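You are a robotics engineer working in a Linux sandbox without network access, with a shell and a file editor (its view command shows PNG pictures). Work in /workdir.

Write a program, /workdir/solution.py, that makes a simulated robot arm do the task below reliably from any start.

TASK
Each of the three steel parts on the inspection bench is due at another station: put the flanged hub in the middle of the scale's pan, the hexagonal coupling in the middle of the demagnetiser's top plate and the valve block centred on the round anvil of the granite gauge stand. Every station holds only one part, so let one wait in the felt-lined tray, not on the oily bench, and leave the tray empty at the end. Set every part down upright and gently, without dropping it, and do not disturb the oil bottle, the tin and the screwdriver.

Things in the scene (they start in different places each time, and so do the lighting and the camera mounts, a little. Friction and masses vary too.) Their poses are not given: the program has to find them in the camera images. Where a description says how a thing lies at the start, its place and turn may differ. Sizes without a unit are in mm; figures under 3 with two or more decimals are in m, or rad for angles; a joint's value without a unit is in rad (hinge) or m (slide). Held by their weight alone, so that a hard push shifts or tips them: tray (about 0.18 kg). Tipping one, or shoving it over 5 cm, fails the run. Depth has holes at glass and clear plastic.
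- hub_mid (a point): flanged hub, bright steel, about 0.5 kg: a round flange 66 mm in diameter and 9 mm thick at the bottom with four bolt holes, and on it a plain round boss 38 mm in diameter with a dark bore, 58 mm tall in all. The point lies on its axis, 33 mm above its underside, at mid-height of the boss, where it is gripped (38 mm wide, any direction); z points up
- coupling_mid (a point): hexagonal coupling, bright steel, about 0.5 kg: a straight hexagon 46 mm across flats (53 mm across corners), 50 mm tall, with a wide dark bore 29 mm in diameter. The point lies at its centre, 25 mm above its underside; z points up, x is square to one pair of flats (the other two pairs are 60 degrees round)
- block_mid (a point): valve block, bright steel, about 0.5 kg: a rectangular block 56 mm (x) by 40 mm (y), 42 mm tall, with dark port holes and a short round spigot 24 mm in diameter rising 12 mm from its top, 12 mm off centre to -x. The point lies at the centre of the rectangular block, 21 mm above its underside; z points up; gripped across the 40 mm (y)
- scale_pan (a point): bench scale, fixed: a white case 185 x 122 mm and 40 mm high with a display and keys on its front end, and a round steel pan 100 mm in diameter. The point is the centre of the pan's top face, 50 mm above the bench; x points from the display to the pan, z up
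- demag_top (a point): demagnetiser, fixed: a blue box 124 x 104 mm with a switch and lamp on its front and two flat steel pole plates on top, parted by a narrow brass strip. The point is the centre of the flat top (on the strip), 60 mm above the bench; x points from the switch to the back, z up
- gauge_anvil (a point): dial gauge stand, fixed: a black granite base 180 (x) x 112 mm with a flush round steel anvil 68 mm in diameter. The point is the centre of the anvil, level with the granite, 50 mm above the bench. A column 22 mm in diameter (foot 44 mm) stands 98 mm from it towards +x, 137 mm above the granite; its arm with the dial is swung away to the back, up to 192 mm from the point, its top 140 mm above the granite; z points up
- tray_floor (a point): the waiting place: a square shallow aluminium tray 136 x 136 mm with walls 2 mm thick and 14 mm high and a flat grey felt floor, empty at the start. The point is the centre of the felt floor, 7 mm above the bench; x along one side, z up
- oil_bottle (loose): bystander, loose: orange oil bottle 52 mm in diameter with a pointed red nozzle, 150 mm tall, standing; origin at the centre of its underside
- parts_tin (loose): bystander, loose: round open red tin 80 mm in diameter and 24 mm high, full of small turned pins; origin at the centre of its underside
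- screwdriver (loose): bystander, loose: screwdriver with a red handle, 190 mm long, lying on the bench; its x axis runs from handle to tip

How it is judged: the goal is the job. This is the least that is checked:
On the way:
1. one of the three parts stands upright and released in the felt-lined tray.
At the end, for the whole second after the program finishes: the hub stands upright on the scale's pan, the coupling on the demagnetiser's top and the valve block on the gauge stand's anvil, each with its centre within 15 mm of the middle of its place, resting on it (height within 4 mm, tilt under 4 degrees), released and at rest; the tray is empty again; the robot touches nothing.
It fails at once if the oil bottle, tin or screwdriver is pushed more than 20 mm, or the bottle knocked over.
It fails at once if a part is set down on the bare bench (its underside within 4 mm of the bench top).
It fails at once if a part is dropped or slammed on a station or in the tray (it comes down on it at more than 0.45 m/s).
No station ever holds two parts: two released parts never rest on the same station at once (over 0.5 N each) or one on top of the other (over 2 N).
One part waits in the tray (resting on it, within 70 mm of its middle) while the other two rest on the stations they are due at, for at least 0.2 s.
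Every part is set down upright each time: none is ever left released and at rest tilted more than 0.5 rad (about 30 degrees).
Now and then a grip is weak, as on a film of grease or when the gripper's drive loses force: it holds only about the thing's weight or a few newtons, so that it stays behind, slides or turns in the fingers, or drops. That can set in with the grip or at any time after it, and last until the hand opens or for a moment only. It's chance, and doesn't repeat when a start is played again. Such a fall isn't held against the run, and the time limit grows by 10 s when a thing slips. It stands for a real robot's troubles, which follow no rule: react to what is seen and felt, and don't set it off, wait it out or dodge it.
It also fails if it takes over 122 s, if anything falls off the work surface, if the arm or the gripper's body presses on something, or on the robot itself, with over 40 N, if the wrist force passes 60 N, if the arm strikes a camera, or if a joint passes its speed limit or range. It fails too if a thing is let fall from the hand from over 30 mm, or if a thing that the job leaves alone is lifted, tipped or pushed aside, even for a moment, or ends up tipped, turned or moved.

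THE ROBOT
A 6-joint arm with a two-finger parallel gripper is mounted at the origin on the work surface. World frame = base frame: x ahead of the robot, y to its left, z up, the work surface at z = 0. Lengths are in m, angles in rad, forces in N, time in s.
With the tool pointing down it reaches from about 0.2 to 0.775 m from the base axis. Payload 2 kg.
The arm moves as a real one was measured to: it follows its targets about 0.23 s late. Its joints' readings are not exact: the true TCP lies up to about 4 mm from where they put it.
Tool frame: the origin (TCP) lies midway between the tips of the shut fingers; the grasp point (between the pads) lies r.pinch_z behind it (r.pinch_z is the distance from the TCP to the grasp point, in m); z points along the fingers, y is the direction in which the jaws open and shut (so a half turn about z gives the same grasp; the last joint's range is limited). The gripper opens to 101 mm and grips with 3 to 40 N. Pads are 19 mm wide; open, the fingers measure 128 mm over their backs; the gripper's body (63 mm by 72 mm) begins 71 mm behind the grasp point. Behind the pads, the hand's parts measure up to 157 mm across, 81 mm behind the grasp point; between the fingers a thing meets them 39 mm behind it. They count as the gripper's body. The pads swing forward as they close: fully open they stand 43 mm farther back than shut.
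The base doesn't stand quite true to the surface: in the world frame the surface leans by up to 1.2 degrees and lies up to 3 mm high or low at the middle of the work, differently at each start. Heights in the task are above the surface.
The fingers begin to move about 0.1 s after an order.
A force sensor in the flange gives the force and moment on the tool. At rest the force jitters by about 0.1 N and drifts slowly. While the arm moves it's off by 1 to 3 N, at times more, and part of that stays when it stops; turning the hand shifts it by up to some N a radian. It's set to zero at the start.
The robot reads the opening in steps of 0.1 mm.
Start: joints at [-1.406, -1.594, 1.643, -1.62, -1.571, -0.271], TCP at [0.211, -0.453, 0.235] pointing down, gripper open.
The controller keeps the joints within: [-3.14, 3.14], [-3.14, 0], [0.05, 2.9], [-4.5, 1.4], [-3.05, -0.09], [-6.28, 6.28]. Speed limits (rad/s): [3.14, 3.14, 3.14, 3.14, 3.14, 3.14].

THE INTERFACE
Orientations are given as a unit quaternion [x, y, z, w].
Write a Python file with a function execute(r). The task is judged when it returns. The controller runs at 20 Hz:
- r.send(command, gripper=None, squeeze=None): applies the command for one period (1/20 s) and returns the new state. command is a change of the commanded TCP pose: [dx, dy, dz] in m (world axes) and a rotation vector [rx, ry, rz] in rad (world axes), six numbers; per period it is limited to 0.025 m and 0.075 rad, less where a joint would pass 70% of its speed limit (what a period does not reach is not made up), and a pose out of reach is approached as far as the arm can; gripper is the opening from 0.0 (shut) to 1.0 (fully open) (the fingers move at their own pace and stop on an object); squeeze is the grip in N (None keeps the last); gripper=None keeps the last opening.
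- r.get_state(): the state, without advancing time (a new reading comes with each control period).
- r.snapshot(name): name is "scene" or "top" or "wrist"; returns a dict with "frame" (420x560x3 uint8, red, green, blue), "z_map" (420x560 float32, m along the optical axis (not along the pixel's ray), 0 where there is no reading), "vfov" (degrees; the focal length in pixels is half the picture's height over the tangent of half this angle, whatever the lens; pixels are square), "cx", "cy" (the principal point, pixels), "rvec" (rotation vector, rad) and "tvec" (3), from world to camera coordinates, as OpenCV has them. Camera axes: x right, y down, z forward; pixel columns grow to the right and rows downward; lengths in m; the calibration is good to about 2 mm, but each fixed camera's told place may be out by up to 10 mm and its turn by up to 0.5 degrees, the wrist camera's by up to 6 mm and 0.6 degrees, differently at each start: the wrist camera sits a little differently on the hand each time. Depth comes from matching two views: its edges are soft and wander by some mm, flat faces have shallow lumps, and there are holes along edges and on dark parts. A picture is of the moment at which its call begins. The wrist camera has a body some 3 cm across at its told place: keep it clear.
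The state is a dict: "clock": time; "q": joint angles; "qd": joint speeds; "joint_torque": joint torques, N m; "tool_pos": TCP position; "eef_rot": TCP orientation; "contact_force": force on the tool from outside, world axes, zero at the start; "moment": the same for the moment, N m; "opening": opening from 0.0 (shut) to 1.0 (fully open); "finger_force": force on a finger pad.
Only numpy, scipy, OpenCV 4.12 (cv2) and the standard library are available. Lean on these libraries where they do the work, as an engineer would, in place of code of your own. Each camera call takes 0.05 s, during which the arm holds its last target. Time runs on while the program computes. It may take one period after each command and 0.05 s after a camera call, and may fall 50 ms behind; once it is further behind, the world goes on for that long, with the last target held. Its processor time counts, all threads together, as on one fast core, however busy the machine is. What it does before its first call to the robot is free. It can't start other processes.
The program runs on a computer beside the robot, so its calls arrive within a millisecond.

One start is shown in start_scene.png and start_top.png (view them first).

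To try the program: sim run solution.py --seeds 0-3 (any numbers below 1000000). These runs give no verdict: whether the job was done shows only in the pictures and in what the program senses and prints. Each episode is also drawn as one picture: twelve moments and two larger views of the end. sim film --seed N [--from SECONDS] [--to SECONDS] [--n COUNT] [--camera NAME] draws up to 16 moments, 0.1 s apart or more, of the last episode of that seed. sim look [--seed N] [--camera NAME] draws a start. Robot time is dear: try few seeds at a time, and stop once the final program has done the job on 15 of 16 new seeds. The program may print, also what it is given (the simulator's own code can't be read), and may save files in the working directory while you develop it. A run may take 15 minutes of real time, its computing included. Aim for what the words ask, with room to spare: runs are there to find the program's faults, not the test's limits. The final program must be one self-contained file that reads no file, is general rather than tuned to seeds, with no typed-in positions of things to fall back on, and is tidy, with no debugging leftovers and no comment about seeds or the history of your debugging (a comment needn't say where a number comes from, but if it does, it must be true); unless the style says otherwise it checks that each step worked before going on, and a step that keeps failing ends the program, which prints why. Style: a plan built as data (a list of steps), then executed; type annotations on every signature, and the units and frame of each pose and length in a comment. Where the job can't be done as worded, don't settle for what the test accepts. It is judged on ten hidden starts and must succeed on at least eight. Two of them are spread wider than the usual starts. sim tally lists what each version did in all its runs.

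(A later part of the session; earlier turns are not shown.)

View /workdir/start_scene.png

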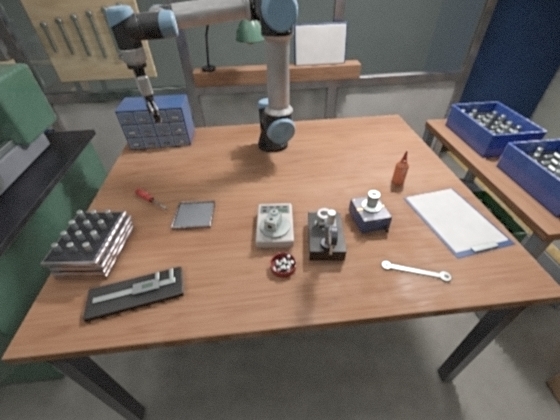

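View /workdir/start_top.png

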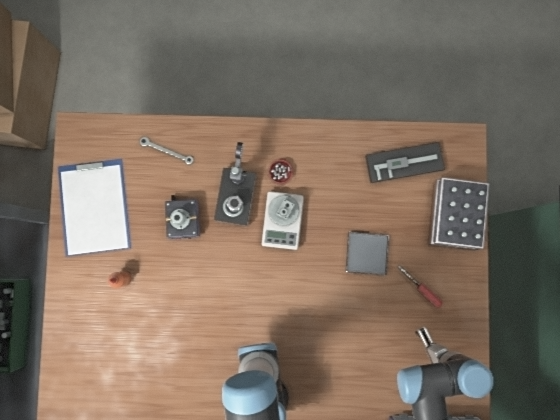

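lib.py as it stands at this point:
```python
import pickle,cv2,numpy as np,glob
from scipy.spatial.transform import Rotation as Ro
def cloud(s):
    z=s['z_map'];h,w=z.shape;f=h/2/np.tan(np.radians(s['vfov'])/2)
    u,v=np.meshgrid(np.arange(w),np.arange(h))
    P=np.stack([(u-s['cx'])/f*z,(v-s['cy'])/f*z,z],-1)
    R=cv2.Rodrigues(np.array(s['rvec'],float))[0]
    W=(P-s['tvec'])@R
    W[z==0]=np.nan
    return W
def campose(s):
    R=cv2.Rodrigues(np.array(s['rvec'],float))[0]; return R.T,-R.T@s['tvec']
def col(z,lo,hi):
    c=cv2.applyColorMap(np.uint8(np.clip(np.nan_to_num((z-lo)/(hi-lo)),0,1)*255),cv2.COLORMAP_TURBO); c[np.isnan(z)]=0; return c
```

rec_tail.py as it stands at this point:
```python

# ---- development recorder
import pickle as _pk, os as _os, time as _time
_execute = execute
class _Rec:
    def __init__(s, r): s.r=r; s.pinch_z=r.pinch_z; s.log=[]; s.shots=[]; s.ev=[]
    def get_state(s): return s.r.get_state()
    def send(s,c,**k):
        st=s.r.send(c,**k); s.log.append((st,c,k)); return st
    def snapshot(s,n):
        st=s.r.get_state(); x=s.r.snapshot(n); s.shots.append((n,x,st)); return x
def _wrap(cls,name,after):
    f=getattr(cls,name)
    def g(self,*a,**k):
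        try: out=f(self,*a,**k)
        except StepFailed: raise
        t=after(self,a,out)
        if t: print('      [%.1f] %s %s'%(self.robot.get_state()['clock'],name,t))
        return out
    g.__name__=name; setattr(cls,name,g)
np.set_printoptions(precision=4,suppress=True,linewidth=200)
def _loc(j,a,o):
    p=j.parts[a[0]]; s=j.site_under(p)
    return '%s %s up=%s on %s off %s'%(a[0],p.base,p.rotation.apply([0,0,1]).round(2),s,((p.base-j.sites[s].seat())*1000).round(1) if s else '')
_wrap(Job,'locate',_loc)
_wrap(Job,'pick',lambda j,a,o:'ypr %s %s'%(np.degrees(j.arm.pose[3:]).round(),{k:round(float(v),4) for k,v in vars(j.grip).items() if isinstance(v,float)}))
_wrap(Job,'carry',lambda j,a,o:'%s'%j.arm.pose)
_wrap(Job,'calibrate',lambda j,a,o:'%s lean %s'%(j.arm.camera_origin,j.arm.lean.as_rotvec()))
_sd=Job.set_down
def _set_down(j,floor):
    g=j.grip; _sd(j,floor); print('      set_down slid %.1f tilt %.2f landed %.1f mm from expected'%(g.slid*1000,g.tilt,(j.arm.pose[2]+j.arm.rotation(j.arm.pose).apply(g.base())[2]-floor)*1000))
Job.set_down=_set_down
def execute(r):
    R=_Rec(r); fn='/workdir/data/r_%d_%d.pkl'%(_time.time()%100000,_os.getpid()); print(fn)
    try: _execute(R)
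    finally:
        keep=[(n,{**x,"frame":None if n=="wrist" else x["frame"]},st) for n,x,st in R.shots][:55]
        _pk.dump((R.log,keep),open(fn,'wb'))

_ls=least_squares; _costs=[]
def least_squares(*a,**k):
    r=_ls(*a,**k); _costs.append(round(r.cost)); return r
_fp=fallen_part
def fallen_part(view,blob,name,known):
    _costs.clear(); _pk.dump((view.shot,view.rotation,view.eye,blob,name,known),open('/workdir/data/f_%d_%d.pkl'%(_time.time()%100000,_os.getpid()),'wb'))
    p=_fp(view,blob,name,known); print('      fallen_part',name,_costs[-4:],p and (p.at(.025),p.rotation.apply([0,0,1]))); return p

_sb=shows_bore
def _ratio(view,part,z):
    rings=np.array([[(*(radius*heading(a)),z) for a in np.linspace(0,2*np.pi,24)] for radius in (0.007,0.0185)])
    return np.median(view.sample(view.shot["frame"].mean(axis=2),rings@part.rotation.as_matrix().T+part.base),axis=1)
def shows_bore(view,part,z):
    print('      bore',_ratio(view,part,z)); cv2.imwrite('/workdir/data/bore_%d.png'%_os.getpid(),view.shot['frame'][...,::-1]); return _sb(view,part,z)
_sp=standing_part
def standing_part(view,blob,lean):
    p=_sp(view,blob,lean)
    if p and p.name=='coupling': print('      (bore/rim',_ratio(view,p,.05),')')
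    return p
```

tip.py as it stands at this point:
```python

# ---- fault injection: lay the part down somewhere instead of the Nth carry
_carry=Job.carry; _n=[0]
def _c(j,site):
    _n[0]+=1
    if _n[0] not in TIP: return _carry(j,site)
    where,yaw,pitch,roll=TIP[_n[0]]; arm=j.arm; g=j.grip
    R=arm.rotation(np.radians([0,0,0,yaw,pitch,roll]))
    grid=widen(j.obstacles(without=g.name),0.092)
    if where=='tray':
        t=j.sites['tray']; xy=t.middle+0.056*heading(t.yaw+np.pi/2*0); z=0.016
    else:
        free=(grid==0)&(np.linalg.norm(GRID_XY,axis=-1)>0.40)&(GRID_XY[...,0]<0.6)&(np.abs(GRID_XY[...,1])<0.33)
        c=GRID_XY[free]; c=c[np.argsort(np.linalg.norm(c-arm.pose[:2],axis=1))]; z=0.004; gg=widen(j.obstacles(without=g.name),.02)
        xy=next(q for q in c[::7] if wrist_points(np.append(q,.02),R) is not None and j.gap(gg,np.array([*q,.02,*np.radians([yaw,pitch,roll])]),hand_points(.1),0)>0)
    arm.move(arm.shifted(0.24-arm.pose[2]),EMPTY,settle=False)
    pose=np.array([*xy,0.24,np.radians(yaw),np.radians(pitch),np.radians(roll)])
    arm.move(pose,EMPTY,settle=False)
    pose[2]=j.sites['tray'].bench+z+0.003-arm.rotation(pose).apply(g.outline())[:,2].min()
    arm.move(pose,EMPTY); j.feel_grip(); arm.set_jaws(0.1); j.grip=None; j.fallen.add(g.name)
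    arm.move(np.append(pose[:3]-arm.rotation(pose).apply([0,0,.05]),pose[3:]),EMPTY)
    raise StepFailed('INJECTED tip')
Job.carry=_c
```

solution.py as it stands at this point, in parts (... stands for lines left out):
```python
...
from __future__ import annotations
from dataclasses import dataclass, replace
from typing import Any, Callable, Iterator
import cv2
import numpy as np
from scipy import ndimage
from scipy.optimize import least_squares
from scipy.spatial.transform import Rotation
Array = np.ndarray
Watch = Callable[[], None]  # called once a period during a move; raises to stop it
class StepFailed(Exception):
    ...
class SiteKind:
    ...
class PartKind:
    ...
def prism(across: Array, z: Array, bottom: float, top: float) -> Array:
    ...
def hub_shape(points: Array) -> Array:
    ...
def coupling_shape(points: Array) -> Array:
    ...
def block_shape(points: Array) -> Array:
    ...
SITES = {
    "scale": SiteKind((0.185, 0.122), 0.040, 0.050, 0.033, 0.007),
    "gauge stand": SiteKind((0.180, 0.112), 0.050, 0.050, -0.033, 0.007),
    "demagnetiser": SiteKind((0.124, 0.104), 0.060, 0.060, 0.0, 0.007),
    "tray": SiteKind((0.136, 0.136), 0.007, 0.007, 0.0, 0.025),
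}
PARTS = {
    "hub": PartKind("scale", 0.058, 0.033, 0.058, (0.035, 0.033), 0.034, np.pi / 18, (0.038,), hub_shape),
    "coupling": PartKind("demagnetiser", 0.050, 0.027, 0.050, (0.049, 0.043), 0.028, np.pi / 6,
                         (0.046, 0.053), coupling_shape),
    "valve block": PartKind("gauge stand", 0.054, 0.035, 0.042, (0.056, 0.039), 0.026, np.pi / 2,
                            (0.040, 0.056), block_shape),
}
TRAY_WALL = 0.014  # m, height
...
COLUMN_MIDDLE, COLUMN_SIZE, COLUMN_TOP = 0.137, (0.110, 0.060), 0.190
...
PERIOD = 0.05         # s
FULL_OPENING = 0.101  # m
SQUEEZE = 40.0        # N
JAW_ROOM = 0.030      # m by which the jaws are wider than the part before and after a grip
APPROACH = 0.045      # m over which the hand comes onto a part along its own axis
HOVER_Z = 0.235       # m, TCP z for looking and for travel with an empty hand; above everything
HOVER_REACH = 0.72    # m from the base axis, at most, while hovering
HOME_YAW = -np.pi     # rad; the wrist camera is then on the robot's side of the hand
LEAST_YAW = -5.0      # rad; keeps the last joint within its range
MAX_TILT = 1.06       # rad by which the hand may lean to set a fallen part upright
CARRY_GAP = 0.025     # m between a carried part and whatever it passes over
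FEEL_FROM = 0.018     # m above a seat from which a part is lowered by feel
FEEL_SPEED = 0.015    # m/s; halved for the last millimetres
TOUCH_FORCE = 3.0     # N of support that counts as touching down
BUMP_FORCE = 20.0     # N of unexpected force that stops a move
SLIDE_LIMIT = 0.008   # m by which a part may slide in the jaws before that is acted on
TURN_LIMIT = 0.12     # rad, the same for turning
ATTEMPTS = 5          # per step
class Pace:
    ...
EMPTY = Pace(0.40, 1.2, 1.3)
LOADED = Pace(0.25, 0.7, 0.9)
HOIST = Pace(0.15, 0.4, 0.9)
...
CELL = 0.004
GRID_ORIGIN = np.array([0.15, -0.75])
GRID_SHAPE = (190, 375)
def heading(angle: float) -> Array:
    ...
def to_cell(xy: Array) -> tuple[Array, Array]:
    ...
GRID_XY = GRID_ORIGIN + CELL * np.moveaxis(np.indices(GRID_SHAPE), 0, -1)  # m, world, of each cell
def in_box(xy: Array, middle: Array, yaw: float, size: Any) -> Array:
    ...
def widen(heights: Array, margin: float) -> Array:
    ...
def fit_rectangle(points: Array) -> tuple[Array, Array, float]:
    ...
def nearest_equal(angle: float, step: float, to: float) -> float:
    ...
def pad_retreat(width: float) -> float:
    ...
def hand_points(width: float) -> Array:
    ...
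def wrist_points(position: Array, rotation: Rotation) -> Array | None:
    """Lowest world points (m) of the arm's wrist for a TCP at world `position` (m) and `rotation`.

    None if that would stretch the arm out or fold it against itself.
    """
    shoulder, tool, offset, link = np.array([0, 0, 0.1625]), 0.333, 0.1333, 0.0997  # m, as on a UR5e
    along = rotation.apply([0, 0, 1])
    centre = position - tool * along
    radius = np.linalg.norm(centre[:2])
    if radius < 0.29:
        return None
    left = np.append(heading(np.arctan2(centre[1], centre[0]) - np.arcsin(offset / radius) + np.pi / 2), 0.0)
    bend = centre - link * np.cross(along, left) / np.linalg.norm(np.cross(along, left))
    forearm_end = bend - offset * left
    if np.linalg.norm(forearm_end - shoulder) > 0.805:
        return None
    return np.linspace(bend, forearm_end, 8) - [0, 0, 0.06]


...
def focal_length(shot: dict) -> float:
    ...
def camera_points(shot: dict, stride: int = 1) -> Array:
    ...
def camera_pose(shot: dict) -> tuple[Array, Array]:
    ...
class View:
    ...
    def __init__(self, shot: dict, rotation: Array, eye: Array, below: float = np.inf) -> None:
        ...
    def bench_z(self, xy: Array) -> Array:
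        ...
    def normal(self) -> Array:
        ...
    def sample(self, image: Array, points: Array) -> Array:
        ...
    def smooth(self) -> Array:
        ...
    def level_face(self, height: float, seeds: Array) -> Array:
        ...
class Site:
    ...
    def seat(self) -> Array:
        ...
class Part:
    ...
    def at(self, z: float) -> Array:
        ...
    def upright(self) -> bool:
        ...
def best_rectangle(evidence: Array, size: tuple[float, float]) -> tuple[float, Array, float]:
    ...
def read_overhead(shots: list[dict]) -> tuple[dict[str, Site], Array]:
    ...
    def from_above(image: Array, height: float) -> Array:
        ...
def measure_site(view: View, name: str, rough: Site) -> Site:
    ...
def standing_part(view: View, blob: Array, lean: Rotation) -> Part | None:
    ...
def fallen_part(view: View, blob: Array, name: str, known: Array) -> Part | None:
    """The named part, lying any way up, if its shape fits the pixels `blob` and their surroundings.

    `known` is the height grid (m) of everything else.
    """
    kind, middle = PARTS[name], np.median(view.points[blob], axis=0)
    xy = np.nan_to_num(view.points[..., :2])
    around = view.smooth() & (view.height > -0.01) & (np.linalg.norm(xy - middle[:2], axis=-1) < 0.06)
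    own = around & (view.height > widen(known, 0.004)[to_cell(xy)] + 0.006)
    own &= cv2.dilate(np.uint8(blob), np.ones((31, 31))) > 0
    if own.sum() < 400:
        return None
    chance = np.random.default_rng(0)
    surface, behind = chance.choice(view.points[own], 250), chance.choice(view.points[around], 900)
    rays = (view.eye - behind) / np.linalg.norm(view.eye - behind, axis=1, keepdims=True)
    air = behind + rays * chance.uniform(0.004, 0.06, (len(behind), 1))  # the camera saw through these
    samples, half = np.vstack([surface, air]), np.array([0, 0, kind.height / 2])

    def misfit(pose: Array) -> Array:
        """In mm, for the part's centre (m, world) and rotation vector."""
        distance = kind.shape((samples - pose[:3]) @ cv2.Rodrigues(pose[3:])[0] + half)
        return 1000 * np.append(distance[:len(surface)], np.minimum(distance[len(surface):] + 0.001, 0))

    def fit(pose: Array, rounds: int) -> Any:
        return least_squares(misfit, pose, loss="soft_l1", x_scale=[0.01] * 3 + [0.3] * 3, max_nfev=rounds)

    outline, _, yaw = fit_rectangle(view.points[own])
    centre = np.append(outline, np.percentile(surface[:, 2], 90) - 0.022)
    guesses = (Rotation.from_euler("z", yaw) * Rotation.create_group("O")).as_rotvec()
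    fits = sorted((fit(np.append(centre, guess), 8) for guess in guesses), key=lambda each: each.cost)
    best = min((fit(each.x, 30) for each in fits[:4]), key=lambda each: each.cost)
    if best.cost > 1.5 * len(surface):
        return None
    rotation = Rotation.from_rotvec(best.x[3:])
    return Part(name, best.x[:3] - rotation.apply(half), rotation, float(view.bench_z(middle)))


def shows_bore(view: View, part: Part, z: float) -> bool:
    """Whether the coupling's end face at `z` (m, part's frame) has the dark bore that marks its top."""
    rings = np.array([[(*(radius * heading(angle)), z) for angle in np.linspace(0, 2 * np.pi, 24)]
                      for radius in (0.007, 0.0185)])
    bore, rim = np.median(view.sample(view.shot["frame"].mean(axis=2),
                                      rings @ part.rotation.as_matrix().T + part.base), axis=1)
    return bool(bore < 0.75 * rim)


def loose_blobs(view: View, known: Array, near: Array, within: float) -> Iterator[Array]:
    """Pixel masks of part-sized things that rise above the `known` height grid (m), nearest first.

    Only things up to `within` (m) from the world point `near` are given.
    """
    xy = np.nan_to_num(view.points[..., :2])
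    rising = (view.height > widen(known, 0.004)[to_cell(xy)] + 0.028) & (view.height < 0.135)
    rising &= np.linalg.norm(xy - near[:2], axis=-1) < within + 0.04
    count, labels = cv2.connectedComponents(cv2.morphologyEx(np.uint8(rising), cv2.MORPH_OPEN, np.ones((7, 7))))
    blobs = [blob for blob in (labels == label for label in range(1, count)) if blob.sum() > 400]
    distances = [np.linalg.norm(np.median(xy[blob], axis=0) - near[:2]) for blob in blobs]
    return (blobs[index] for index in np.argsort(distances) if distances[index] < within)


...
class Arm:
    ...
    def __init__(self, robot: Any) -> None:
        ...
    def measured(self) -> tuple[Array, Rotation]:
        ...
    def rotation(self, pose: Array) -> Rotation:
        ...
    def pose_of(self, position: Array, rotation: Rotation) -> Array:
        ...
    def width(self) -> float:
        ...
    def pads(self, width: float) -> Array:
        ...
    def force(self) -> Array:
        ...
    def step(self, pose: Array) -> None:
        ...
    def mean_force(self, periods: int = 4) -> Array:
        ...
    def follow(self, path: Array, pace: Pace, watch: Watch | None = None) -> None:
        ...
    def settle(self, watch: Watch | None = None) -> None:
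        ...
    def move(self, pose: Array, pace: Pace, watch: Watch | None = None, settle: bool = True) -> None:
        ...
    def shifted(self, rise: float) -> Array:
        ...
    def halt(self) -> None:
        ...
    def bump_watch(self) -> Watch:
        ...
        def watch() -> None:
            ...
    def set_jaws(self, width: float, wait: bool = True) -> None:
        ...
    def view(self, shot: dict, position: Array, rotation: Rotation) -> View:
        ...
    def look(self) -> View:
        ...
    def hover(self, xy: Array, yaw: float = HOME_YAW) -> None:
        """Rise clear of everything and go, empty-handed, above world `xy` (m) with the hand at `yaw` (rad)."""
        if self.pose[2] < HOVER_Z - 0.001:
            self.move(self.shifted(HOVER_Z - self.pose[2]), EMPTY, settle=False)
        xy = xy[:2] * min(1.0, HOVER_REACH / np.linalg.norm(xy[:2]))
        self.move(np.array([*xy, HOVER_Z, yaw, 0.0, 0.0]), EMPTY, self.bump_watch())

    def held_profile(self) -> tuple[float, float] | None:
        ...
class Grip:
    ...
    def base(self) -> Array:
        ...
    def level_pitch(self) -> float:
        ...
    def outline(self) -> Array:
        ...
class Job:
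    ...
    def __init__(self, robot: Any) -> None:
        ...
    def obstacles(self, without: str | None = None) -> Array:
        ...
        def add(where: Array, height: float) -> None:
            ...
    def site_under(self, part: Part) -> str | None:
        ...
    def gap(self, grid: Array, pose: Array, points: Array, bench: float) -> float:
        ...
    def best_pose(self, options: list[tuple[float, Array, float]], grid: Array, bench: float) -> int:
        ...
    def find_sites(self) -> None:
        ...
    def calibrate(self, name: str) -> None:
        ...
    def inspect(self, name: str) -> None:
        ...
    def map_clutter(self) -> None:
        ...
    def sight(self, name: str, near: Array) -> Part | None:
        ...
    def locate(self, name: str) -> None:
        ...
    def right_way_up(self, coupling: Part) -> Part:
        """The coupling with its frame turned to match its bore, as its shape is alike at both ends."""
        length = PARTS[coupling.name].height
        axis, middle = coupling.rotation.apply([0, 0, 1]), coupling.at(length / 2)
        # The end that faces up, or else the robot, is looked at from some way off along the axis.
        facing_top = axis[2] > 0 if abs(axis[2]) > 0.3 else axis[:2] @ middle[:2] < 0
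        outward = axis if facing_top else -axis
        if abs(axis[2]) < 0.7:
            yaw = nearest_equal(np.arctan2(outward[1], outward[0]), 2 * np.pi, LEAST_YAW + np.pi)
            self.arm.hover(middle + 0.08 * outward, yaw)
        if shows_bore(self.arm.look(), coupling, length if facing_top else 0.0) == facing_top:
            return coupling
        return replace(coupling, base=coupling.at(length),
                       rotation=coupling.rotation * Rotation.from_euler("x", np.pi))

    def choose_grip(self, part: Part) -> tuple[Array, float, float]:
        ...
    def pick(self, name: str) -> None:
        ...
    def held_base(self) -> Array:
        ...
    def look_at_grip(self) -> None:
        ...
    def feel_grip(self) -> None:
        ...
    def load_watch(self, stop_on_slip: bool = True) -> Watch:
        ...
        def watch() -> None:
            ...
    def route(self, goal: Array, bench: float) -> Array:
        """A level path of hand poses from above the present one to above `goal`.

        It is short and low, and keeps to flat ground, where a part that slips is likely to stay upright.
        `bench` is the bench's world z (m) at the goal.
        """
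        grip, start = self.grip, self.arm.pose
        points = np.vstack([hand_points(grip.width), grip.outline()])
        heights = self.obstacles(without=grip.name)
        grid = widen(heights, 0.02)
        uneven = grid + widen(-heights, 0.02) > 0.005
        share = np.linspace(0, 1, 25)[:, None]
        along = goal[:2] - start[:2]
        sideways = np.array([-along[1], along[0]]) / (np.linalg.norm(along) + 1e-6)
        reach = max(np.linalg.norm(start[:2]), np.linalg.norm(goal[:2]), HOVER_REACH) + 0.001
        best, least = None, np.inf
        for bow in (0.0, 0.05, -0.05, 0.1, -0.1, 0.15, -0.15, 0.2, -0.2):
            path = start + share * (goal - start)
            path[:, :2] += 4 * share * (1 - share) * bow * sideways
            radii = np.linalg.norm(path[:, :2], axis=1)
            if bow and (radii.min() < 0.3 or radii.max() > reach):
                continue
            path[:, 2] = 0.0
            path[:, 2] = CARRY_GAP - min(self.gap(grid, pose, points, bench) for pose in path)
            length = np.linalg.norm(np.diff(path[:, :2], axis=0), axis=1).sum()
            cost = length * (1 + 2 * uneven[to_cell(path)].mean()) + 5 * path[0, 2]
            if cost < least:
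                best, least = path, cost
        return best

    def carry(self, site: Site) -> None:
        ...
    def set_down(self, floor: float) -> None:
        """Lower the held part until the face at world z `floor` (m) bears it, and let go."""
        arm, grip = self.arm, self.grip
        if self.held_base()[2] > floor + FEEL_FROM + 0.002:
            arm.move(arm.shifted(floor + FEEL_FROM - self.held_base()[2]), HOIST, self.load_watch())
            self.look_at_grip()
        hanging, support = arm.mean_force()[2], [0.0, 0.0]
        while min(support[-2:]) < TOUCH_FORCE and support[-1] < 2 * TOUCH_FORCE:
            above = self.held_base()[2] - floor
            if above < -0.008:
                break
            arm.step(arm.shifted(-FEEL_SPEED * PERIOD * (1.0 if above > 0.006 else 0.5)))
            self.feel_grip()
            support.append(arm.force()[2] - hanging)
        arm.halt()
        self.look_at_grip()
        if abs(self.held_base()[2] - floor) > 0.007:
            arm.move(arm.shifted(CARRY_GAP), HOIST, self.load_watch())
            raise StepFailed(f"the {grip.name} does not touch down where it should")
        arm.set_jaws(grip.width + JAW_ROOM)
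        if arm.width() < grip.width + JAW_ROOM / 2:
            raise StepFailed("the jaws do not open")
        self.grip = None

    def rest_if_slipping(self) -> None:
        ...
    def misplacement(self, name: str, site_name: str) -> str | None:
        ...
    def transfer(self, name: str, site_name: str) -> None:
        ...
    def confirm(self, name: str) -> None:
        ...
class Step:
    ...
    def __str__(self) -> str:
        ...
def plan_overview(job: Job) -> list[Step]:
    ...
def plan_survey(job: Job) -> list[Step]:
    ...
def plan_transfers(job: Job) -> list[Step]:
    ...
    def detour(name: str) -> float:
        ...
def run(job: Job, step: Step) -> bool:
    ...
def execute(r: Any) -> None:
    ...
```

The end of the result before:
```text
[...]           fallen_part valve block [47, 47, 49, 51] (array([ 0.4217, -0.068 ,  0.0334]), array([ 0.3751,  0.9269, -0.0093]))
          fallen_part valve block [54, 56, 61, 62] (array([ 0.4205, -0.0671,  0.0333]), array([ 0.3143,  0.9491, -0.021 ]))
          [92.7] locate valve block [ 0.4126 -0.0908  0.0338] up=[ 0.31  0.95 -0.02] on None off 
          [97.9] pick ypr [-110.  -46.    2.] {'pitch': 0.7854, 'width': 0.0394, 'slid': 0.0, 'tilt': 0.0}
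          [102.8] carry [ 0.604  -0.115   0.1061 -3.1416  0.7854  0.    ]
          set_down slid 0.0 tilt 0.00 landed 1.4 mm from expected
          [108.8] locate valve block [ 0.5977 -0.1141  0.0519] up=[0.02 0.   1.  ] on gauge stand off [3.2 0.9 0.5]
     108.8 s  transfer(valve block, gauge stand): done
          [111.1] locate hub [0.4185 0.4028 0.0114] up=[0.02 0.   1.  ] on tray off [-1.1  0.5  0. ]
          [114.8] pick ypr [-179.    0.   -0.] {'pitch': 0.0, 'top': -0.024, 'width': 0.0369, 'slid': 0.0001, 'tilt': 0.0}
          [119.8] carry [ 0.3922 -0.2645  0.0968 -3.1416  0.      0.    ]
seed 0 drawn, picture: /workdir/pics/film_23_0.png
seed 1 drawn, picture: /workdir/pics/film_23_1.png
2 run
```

```bash
cd /workdir; python3 -c "
import cv2,glob,numpy as np
cv2.imwrite('m.png',cv2.resize(np.hstack([cv2.imread(f) for f in sorted(glob.glob('data/bore*'))]),None,fx=1.7,fy=1.7))"
cat > off4.py <<'E'
from lib import *
import solution as S,sys,time
np.set_printoptions(precision=3,suppress=True,linewidth=200)
cv2.setNumThreads(1)
C=[];ls=S.least_squares
def f(*a,**k):
    r=ls(*a,**k);C.append(round(r.cost));return r
S.least_squares=f
for fn in sorted(glob.glob('data/f_*_2733*'),key=lambda x:(x[-9:],x)):
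    shot,R,eye,blob,name,known=pickle.load(open(fn,'rb'))
    t=time.process_time();v=S.View(shot,R,eye,.225);p=S.fallen_part(v,blob,name,known)
    print(name,C[-4:],p and (p.at(.025)*1000).round(1),p and p.rotation.apply([0,0,1]),round(time.process_time()-t,2))
E
python3 off4.py; sed -i 's/around = view.smooth() & (view.height > -0.01)/around = (view.height > -0.01)/; s/own = around & (view.height > widen/own = around \& view.smooth() \& (view.height > widen/; s/view.points\[around\], 900)/view.points[around], 1500)/; s/axis=-1) < 0.06)/axis=-1) < 0.055)/' solution.py; echo; python3 off4.py
```

View /workdir/m.png

```text
valve block [55, 63, 63, 63] [ 440.2 -290.1   30.1] [-0.022 -1.    -0.005] 0.63
valve block [46, 54, 60, 62] [ 439.8 -296.4   29.7] [-0.014 -1.    -0.01 ] 0.47
valve block [54, 79, 81, 83] [ 440.2 -290.2   29.9] [-0.055 -0.998 -0.013] 0.66
valve block [56, 75, 76, 77] [ 440.1 -289.6   29.9] [-0.045 -0.999 -0.008] 0.53
hub [59, 59, 59, 59] [ 436.6 -309.6   28.7] [ 0.477 -0.836 -0.271] 0.84
hub [65, 65, 65, 65] [ 436.1 -309.8   28.1] [ 0.481 -0.827 -0.29 ] 0.81
coupling [40, 40, 40, 40] [305.  370.7  32.7] [0.37  0.929 0.007] 0.46
coupling [37, 37, 37, 37] [302.9 366.9  32.4] [0.367 0.93  0.01 ] 0.55
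coupling [39, 40, 40, 40] [305.3 372.   32.5] [-0.377 -0.926 -0.019] 0.55
coupling [57, 57, 57, 57] [305.3 372.2  32.5] [0.36  0.933 0.   ] 0.59
coupling [41, 41, 41, 41] [304.8 371.9  32.3] [-0.378 -0.926  0.002] 0.53
hub [58, 58, 58, 58] [447.5  66.4  31.1] [-0.021 -0.964 -0.266] 0.62
hub [53, 53, 53, 53] [447.7  64.7  31.1] [-0.02  -0.959 -0.281] 0.71
coupling [51, 51, 51, 51] [480.6 -14.   27.4] [ 0.456 -0.89   0.011] 0.48
coupling [58, 58, 58, 58] [479.8 -12.9  26.8] [-0.483  0.876 -0.008] 0.42
valve block [51, 54, 52, 55] [421.2 -76.4  33.6] [-0.335 -0.942  0.017] 0.48
valve block [47, 47, 49, 51] [421.7 -68.   33.4] [ 0.375  0.927 -0.009] 0.62
valve block [54, 56, 61, 62] [420.5 -67.1  33.3] [ 0.314  0.949 -0.021] 0.65

valve block [54, 88, 95, 101] [ 440.3 -290.7   30. ] [ 0.01  -1.    -0.006] 1.31
valve block [49, 66, 72, 85] [ 439.8 -293.3   29.7] [-0.017 -1.    -0.008] 1.95
valve block [55, 87, 88, 107] [ 440.2 -290.5   29.9] [-0.058 -0.998 -0.014] 2.07
valve block [58, 78, 83, 92] [ 440.2 -290.1   29.9] [-0.059 -0.998 -0.01 ] 2.22
hub [59, 59, 92, 59] [ 436.6 -309.6   28.7] [ 0.477 -0.836 -0.271] 2.08
hub [67, 65, 65, 65] [ 436.1 -309.8   28.1] [ 0.481 -0.827 -0.29 ] 1.63
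coupling [40, 40, 40, 40] [305.  370.7  32.7] [0.37  0.929 0.007] 1.09
coupling [37, 37, 37, 38] [304.7 371.2  32.5] [-0.372 -0.928 -0.008] 1.38
coupling [39, 39, 40, 40] [305.3 371.9  32.5] [-0.379 -0.925 -0.019] 1.73
coupling [57, 57, 57, 57] [304.1 369.3  32.5] [-0.359 -0.933 -0.   ] 1.47
coupling [41, 41, 41, 41] [304.8 371.8  32.3] [ 0.38   0.925 -0.002] 1.48
hub [58, 58, 58, 58] [447.4  66.4  31.1] [-0.013 -0.964 -0.266] 1.88
hub [53, 53, 563, 563] [447.7  64.7  31.1] [-0.021 -0.959 -0.281] 1.51
coupling [52, 52, 52, 52] [480.  -12.9  27.3] [ 0.454 -0.891  0.011] 1.26
coupling [58, 58, 58, 58] [479.8 -12.8  26.8] [-0.483  0.876 -0.008] 1.4
valve block [50, 52, 55, 65] [423.6 -69.   33.5] [ 0.284  0.959 -0.014] 1.35
valve block [47, 61, 68, 73] [420.4 -71.8  33.4] [ 0.337  0.941 -0.002] 1.51
valve block [56, 74, 78, 79] [420.8 -67.4  33.3] [ 0.302  0.953 -0.022] 1.78
```

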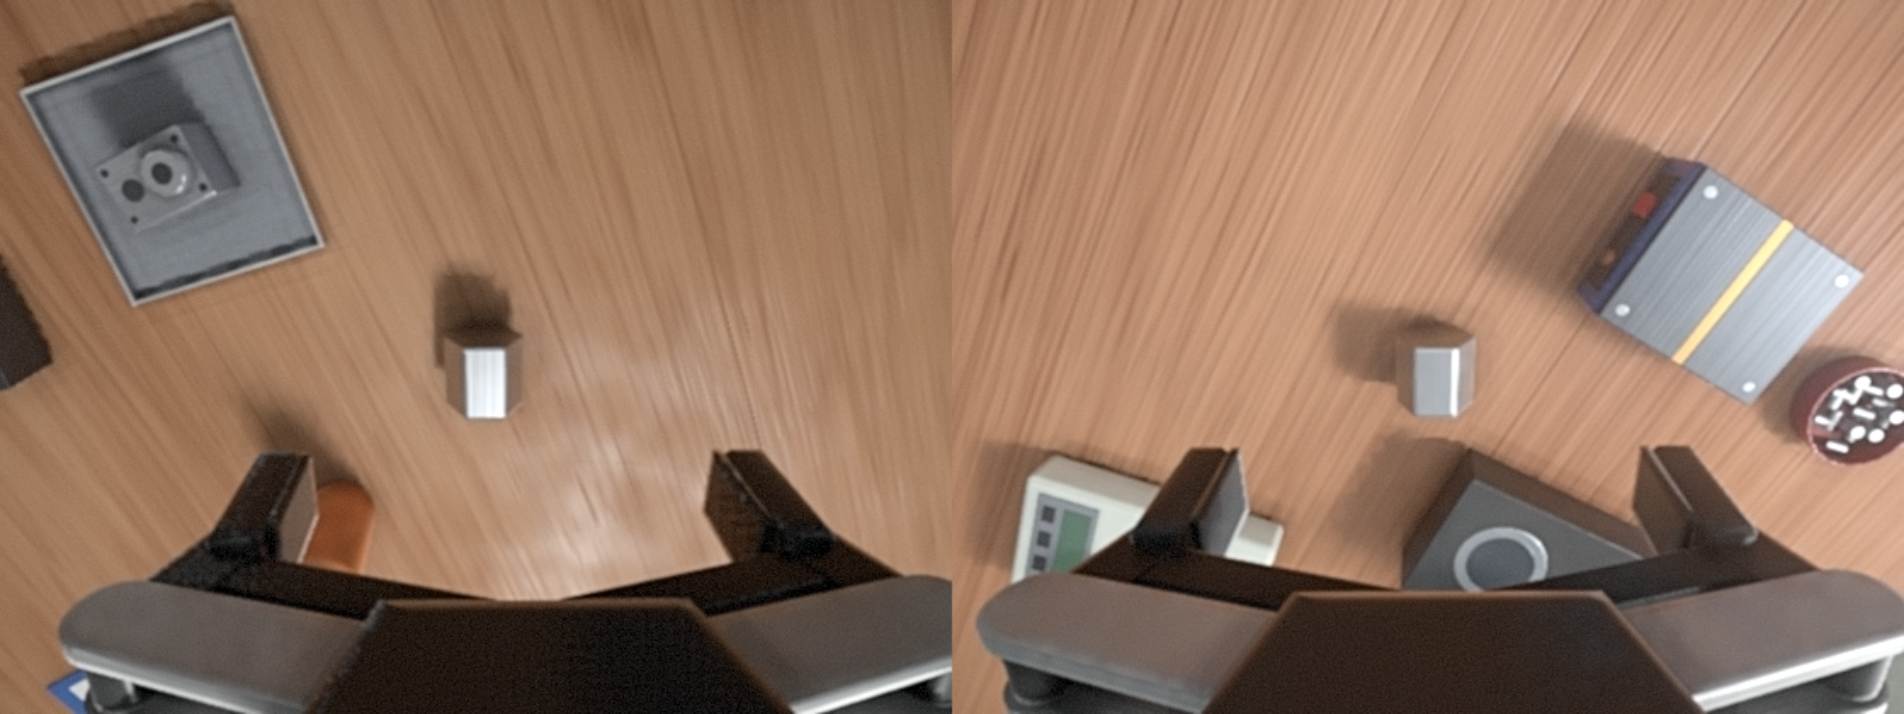

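```bash
cd /workdir; rm data/r_* data/bore*; python3 - <<'E'
s=open('solution.py').read()
def rep(a,b):
    global s
    assert s.count(a)==1,a
    s=s.replace(a,b)
def between(a,b,new):
    global s
    assert s.count(a)==1 and s.count(b)>=1,(a,b)
    i=s.index(a);j=s.index(b,i);s=s[:i]+new+s[j:]
between("def shows_bore","def loose_blobs",'''def bore_contrast(view: View, coupling: Part, z: float) -> float:
    """How much darker and greyer than its rim the middle of the coupling's end at `z` (m, its frame) is.

    About 0 for the blank underside, even when that mirrors the wood; well above for the bore in the top.
    """
    rings = np.array([[(*(radius * heading(angle)), z) for angle in np.linspace(0, 2 * np.pi, 24)]
                      for radius in (0.007, 0.0185)])
    colours = view.sample(view.shot["frame"], rings @ coupling.rotation.as_matrix().T + coupling.base)
    bore, rim = np.log(1 + np.median(colours, axis=1))
    red, _, blue = rim - bore
    return float(red + 2 * (red - blue))


''')
between("        # The end that faces up, or else","        return replace(coupling, base",'''        if abs(axis[2]) > 0.7:
            right = (bore_contrast(self.arm.look(), coupling, length * (axis[2] > 0)) > 0.3) == (axis[2] > 0)
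        else:
            yaw, contrasts = nearest_equal(np.arctan2(axis[1], axis[0]) + np.pi / 2, np.pi, HOME_YAW), []
            for side, z in ((1, length), (-1, 0.0)):
                self.arm.hover(middle + side * 0.17 * axis, yaw)
                contrasts.append(bore_contrast(self.arm.look(), coupling, z))
            right = contrasts[0] > contrasts[1]
        if right:
            return coupling
''')
rep("xy = xy[:2] * min(1.0, HOVER_REACH / np.linalg.norm(xy[:2]))","radius = np.linalg.norm(xy[:2])\n        xy = xy[:2] * np.clip(radius, LEAST_REACH, HOVER_REACH) / radius")
rep("HOME_YAW = -np.pi","LEAST_REACH = 0.30    # m from the base axis, at least\nHOME_YAW = -np.pi")
rep("radii.min() < 0.3 or","radii.min() < LEAST_REACH or")
rep("    if radius < 0.29:","    if radius < LEAST_REACH - 0.03:")
rep("""        hanging, support =""","""        slack = 0.007 if grip.top is not None else 0.012  # m; a slanted grip is known less well
        hanging, support =""")
rep("if above < -0.008:","if above < -slack - 0.001:")
rep("- floor) > 0.007:","- floor) > slack:")
open('solution.py','w').write(s)
s=open('rec_tail.py').read()
s=s[:s.index('_sb=shows_bore')]+'''
_bc=bore_contrast
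def bore_contrast(view,part,z):
    c=_bc(view,part,z); print('      bore contrast %.2f'%c); cv2.imwrite('/workdir/data/bore_%d_%d.png'%(_os.getpid(),z*1000),view.shot['frame'][...,::-1]); return c
_sp=standing_part
def standing_part(view,blob,lean):
    p=_sp(view,blob,lean)
    if p and p.name=='coupling': print('      (bore %.2f)'%_bc(view,p,.05))
    return p
'''
open('rec_tail.py','w').write(s)
s=open('tip.py').read()
rep("if _n[0] not in TIP: return _carry(j,site)","if j.grip.name not in TIP: return _carry(j,site)")
rep("TIP[_n[0]]","TIP.pop(j.grip.name)")
open('tip.py','w').write(s)
E
(cat solution.py rec_tail.py; echo "TIP={'coupling':('bench',-100,-60,0),'valve block':('tray',-150,0,0)}"; cat tip.py) > dev.py; sim run dev.py --seeds 7-8 | grep -v -e 'inspect.*done' -e map_clutter -e find_sites -e 'calibrate(.*done';  python3 -c "
import cv2,glob,numpy as np
cv2.imwrite('m.png',np.hstack([cv2.imread(f) for f in sorted(glob.glob('data/bore*'))]))"
```

View /workdir/m.png

```text
seed 7: ran (112.95 s, 0.8 s of it while the program computed)
  peaks (forces smoothed over 0.04 s; joint_speed as a share of its limit): {'wrist_N': 9.05, 'joint_speed': 0.52}
  printed:
    /workdir/data/r_19686_32026.pkl
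          [5.4] calibrate [ 0.0843 -0.0059 -0.1734] lean [ 0.0137 -0.011   0.    ]
          (bore 0.71)
          [14.3] locate hub [ 0.5887 -0.1176  0.0614] up=[-0.01 -0.01  1.  ] on demagnetiser off [-0.7  8.1  0.2]
          [17.9] pick ypr [-181.    0.   -0.] {'pitch': 0.0, 'top': -0.0247, 'width': 0.0369, 'slid': 0.0001, 'tilt': 0.0}
          [21.1] carry [ 0.601   0.3363  0.1095 -3.1416  0.      0.    ]
          set_down slid 0.2 tilt 0.00 landed -0.6 mm from expected
          [26.4] locate hub [0.6012 0.3357 0.0156] up=[-0.01 -0.01  1.  ] on tray off [ 0.1 -0.8 -0.9]
      26.4 s  transfer(hub, tray): done
          (bore 0.70)
          [29.0] locate coupling [ 0.4241 -0.328   0.047 ] up=[-0.01 -0.01  1.  ] on gauge stand off [10.1  1.6  0.3]
          [32.9] pick ypr [-174.    0.   -0.] {'pitch': 0.0, 'top': -0.0224, 'width': 0.0456, 'slid': -0.0, 'tilt': 0.0}
      38.2 s  transfer(coupling, demagnetiser), attempt 1: INJECTED tip
          fallen_part coupling [49, 49, 49, 50] (array([ 0.405 , -0.1396,  0.0229]), array([0.1107, 0.9938, 0.012 ]))
          fallen_part coupling [48, 48, 48, 48] (array([ 0.4057, -0.1393,  0.0229]), array([-0.0739, -0.9972, -0.01  ]))
          bore contrast 0.27
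          bore contrast 0.54
          [45.5] locate coupling [ 0.4038 -0.1643  0.0227] up=[0.07 1.   0.01] on None off 
          [51.2] pick ypr [-94. -45.  -1.] {'pitch': 0.7854, 'width': 0.0512, 'slid': 0.0, 'tilt': 0.0}
          [55.9] carry [ 0.601  -0.1259  0.1084 -3.1416  0.7854 -0.    ]
          set_down slid 0.0 tilt 0.00 landed 1.0 mm from expected
          (bore 0.70)
          [61.7] locate coupling [ 0.5912 -0.1252  0.0615] up=[-0.01 -0.01  1.  ] on demagnetiser off [1.8 0.5 0.3]
      61.7 s  transfer(coupling, demagnetiser): done
          [63.4] locate valve block [0.4597 0.186  0.0556] up=[-0.01 -0.01  1.  ] on scale off [-1.8  6.4  0.3]
          set_down slid 23.8 tilt 0.00 landed 0.9 mm from expected
      68.0 s  transfer(valve block, gauge stand), attempt 1: the valve block slipped as it was lifted
          [69.3] locate valve block [0.4596 0.1861 0.0555] up=[-0.01 -0.01  1.  ] on scale off [-1.9  6.5  0.3]
          [72.9] pick ypr [-180.    0.   -0.] {'pitch': 0.0, 'top': -0.0284, 'width': 0.0394, 'slid': 0.0, 'tilt': 0.0}
      77.4 s  transfer(valve block, gauge stand), attempt 2: INJECTED tip
          [79.5] locate valve block [0.6024 0.2802 0.0226] up=[-0.01 -0.01  1.  ] on None off 
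          [84.6] pick ypr [-240.    0.   -0.] {'pitch': 0.0, 'top': -0.0272, 'width': 0.0555, 'slid': 0.0001, 'tilt': 0.0349}
          [89.2] carry [ 0.4149 -0.3296  0.0874 -3.1416  0.      0.    ]
          set_down slid 0.1 tilt 0.03 landed 1.8 mm from expected
          [93.8] locate valve block [ 0.4148 -0.3293  0.0467] up=[-0.01 -0.01  1.  ] on gauge stand off [ 0.9  0.3 -0. ]
      93.8 s  transfer(valve block, gauge stand): done
          [96.8] locate hub [0.602  0.3386 0.0157] up=[-0.01 -0.01  1.  ] on tray off [ 0.8  2.1 -0.8]
          [100.7] pick ypr [-179.    0.   -0.] {'pitch': 0.0, 'top': -0.0245, 'width': 0.0369, 'slid': -0.0, 'tilt': 0.0}
          [103.8] carry [ 0.4613  0.1795  0.0952 -3.1416  0.     -0.    ]
          set_down slid -0.1 tilt 0.00 landed 0.7 mm from expected
          [108.2] locate hub [0.4608 0.1795 0.0555] up=[-0.01 -0.01  1.  ] on scale off [-0.7 -0.2  0.2]
     108.2 s  transfer(hub, scale): done
          (bore 0.71)
          [109.9] locate coupling [ 0.5906 -0.1257  0.0615] up=[-0.01 -0.01  1.  ] on demagnetiser off [ 1.2 -0.   0.3]
     109.9 s  confirm(coupling): done
          [111.5] locate valve block [ 0.4145 -0.3291  0.0468] up=[-0.01 -0.01  1.  ] on gauge stand off [0.5 0.4 0. ]
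     111.5 s  confirm(valve block): done
    All three parts stand on their stations and the tray is empty.
seed 8: ran (104.87 s, 0.62 s of it while the program computed)
  peaks (forces smoothed over 0.04 s; joint_speed as a share of its limit): {'wrist_N': 9.24, 'joint_speed': 0.53}
  printed:
    /workdir/data/r_19686_32027.pkl
          [5.8] calibrate [ 0.0859 -0.005  -0.1734] lean [-0.0029  0.0045  0.    ]
          (bore 0.70)
          [14.0] locate hub [ 0.5329 -0.1038  0.0622] up=[0. 0. 1.] on demagnetiser off [-7.9  4.   0.3]
          [17.7] pick ypr [-180.    0.   -0.] {'pitch': 0.0, 'top': -0.0246, 'width': 0.0369, 'slid': 0.0, 'tilt': 0.0}
          [20.5] carry [ 0.3936 -0.2719  0.103  -3.1416  0.     -0.    ]
          set_down slid 0.0 tilt 0.00 landed 0.4 mm from expected
          [25.6] locate hub [ 0.3923 -0.2724  0.0106] up=[0. 0. 1.] on tray off [-1.3 -0.5  0.1]
      25.6 s  transfer(hub, tray): done
          (bore 0.71)
          [27.8] locate coupling [0.5385 0.2369 0.0515] up=[0. 0. 1.] on gauge stand off [ 7.4 -5.6  0.7]
          [31.8] pick ypr [-195.    0.   -0.] {'pitch': 0.0, 'top': -0.0227, 'width': 0.0454, 'slid': 0.0, 'tilt': 0.0}
      37.5 s  transfer(coupling, demagnetiser), attempt 1: INJECTED tip
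          fallen_part coupling [48, 48, 48, 48] (array([0.3274, 0.2944, 0.0265]), array([0.1289, 0.9917, 0.0012]))
          fallen_part coupling [48, 48, 49, 50] (array([0.3272, 0.2966, 0.0262]), array([-0.1289, -0.9916, -0.0028]))
          bore contrast 0.21
          bore contrast 0.84
          [44.8] locate coupling [0.324  0.2718 0.0262] up=[0.13 0.99 0.  ] on None off 
          [50.0] pick ypr [-100.  -45.    3.] {'pitch': 0.7854, 'width': 0.0509, 'slid': 0.0, 'tilt': 0.0}
          [54.6] carry [ 0.5527 -0.1077  0.105  -3.1416  0.7854  0.    ]
          set_down slid 0.0 tilt 0.00 landed 3.6 mm from expected
          (bore 0.70)
          [59.6] locate coupling [ 0.5433 -0.1083  0.0623] up=[0. 0. 1.] on demagnetiser off [ 2.5 -0.5  0.4]
      59.6 s  transfer(coupling, demagnetiser): done
          [61.0] locate valve block [0.4518 0.0792 0.0528] up=[0. 0. 1.] on scale off [-2.1 -1.7 -0.1]
          [65.0] pick ypr [-192.    0.   -0.] {'pitch': 0.0, 'top': -0.0282, 'width': 0.0394, 'slid': 0.0001, 'tilt': 0.0}
      70.2 s  transfer(valve block, gauge stand), attempt 1: INJECTED tip
          [72.2] locate valve block [ 0.3918 -0.33    0.0183] up=[0. 0. 1.] on None off 
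          [77.0] pick ypr [-240.    0.   -0.] {'pitch': 0.0, 'top': -0.027, 'width': 0.0555, 'slid': 0.0, 'tilt': 0.0349}
          [81.7] carry [ 0.5321  0.2425  0.0924 -3.1416  0.      0.    ]
          set_down slid 0.3 tilt 0.03 landed 2.2 mm from expected
          [86.2] locate valve block [0.5307 0.2417 0.0514] up=[0. 0. 1.] on gauge stand off [-0.4 -0.8  0.6]
      86.2 s  transfer(valve block, gauge stand): done
          [88.4] locate hub [ 0.3929 -0.2701  0.0109] up=[0. 0. 1.] on tray off [-0.6  1.9  0.4]
          [92.1] pick ypr [-180.    0.   -0.] {'pitch': 0.0, 'top': -0.0242, 'width': 0.0369, 'slid': 0.0001, 'tilt': 0.0}
          [95.9] carry [ 0.454   0.0809  0.0925 -3.1416  0.      0.    ]
          set_down slid 0.1 tilt 0.00 landed 0.7 mm from expected
          [100.3] locate hub [0.4536 0.0815 0.0528] up=[0. 0. 1.] on scale off [-0.3  0.6 -0.1]
     100.3 s  transfer(hub, scale): done
          (bore 0.70)
          [101.7] locate coupling [ 0.5435 -0.1071  0.0623] up=[0. 0. 1.] on demagnetiser off [2.7 0.6 0.4]
     101.7 s  confirm(coupling): done
          [103.4] locate valve block [0.5299 0.2416 0.0514] up=[0. 0. 1.] on gauge stand off [-1.3 -0.9  0.5]
     103.4 s  confirm(valve block): done
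    All three parts stand on their stations and the tray is empty.
seed 7 drawn, picture: /workdir/pics/film_25_7.png
seed 8 drawn, picture: /workdir/pics/film_25_8.png
2 run
```

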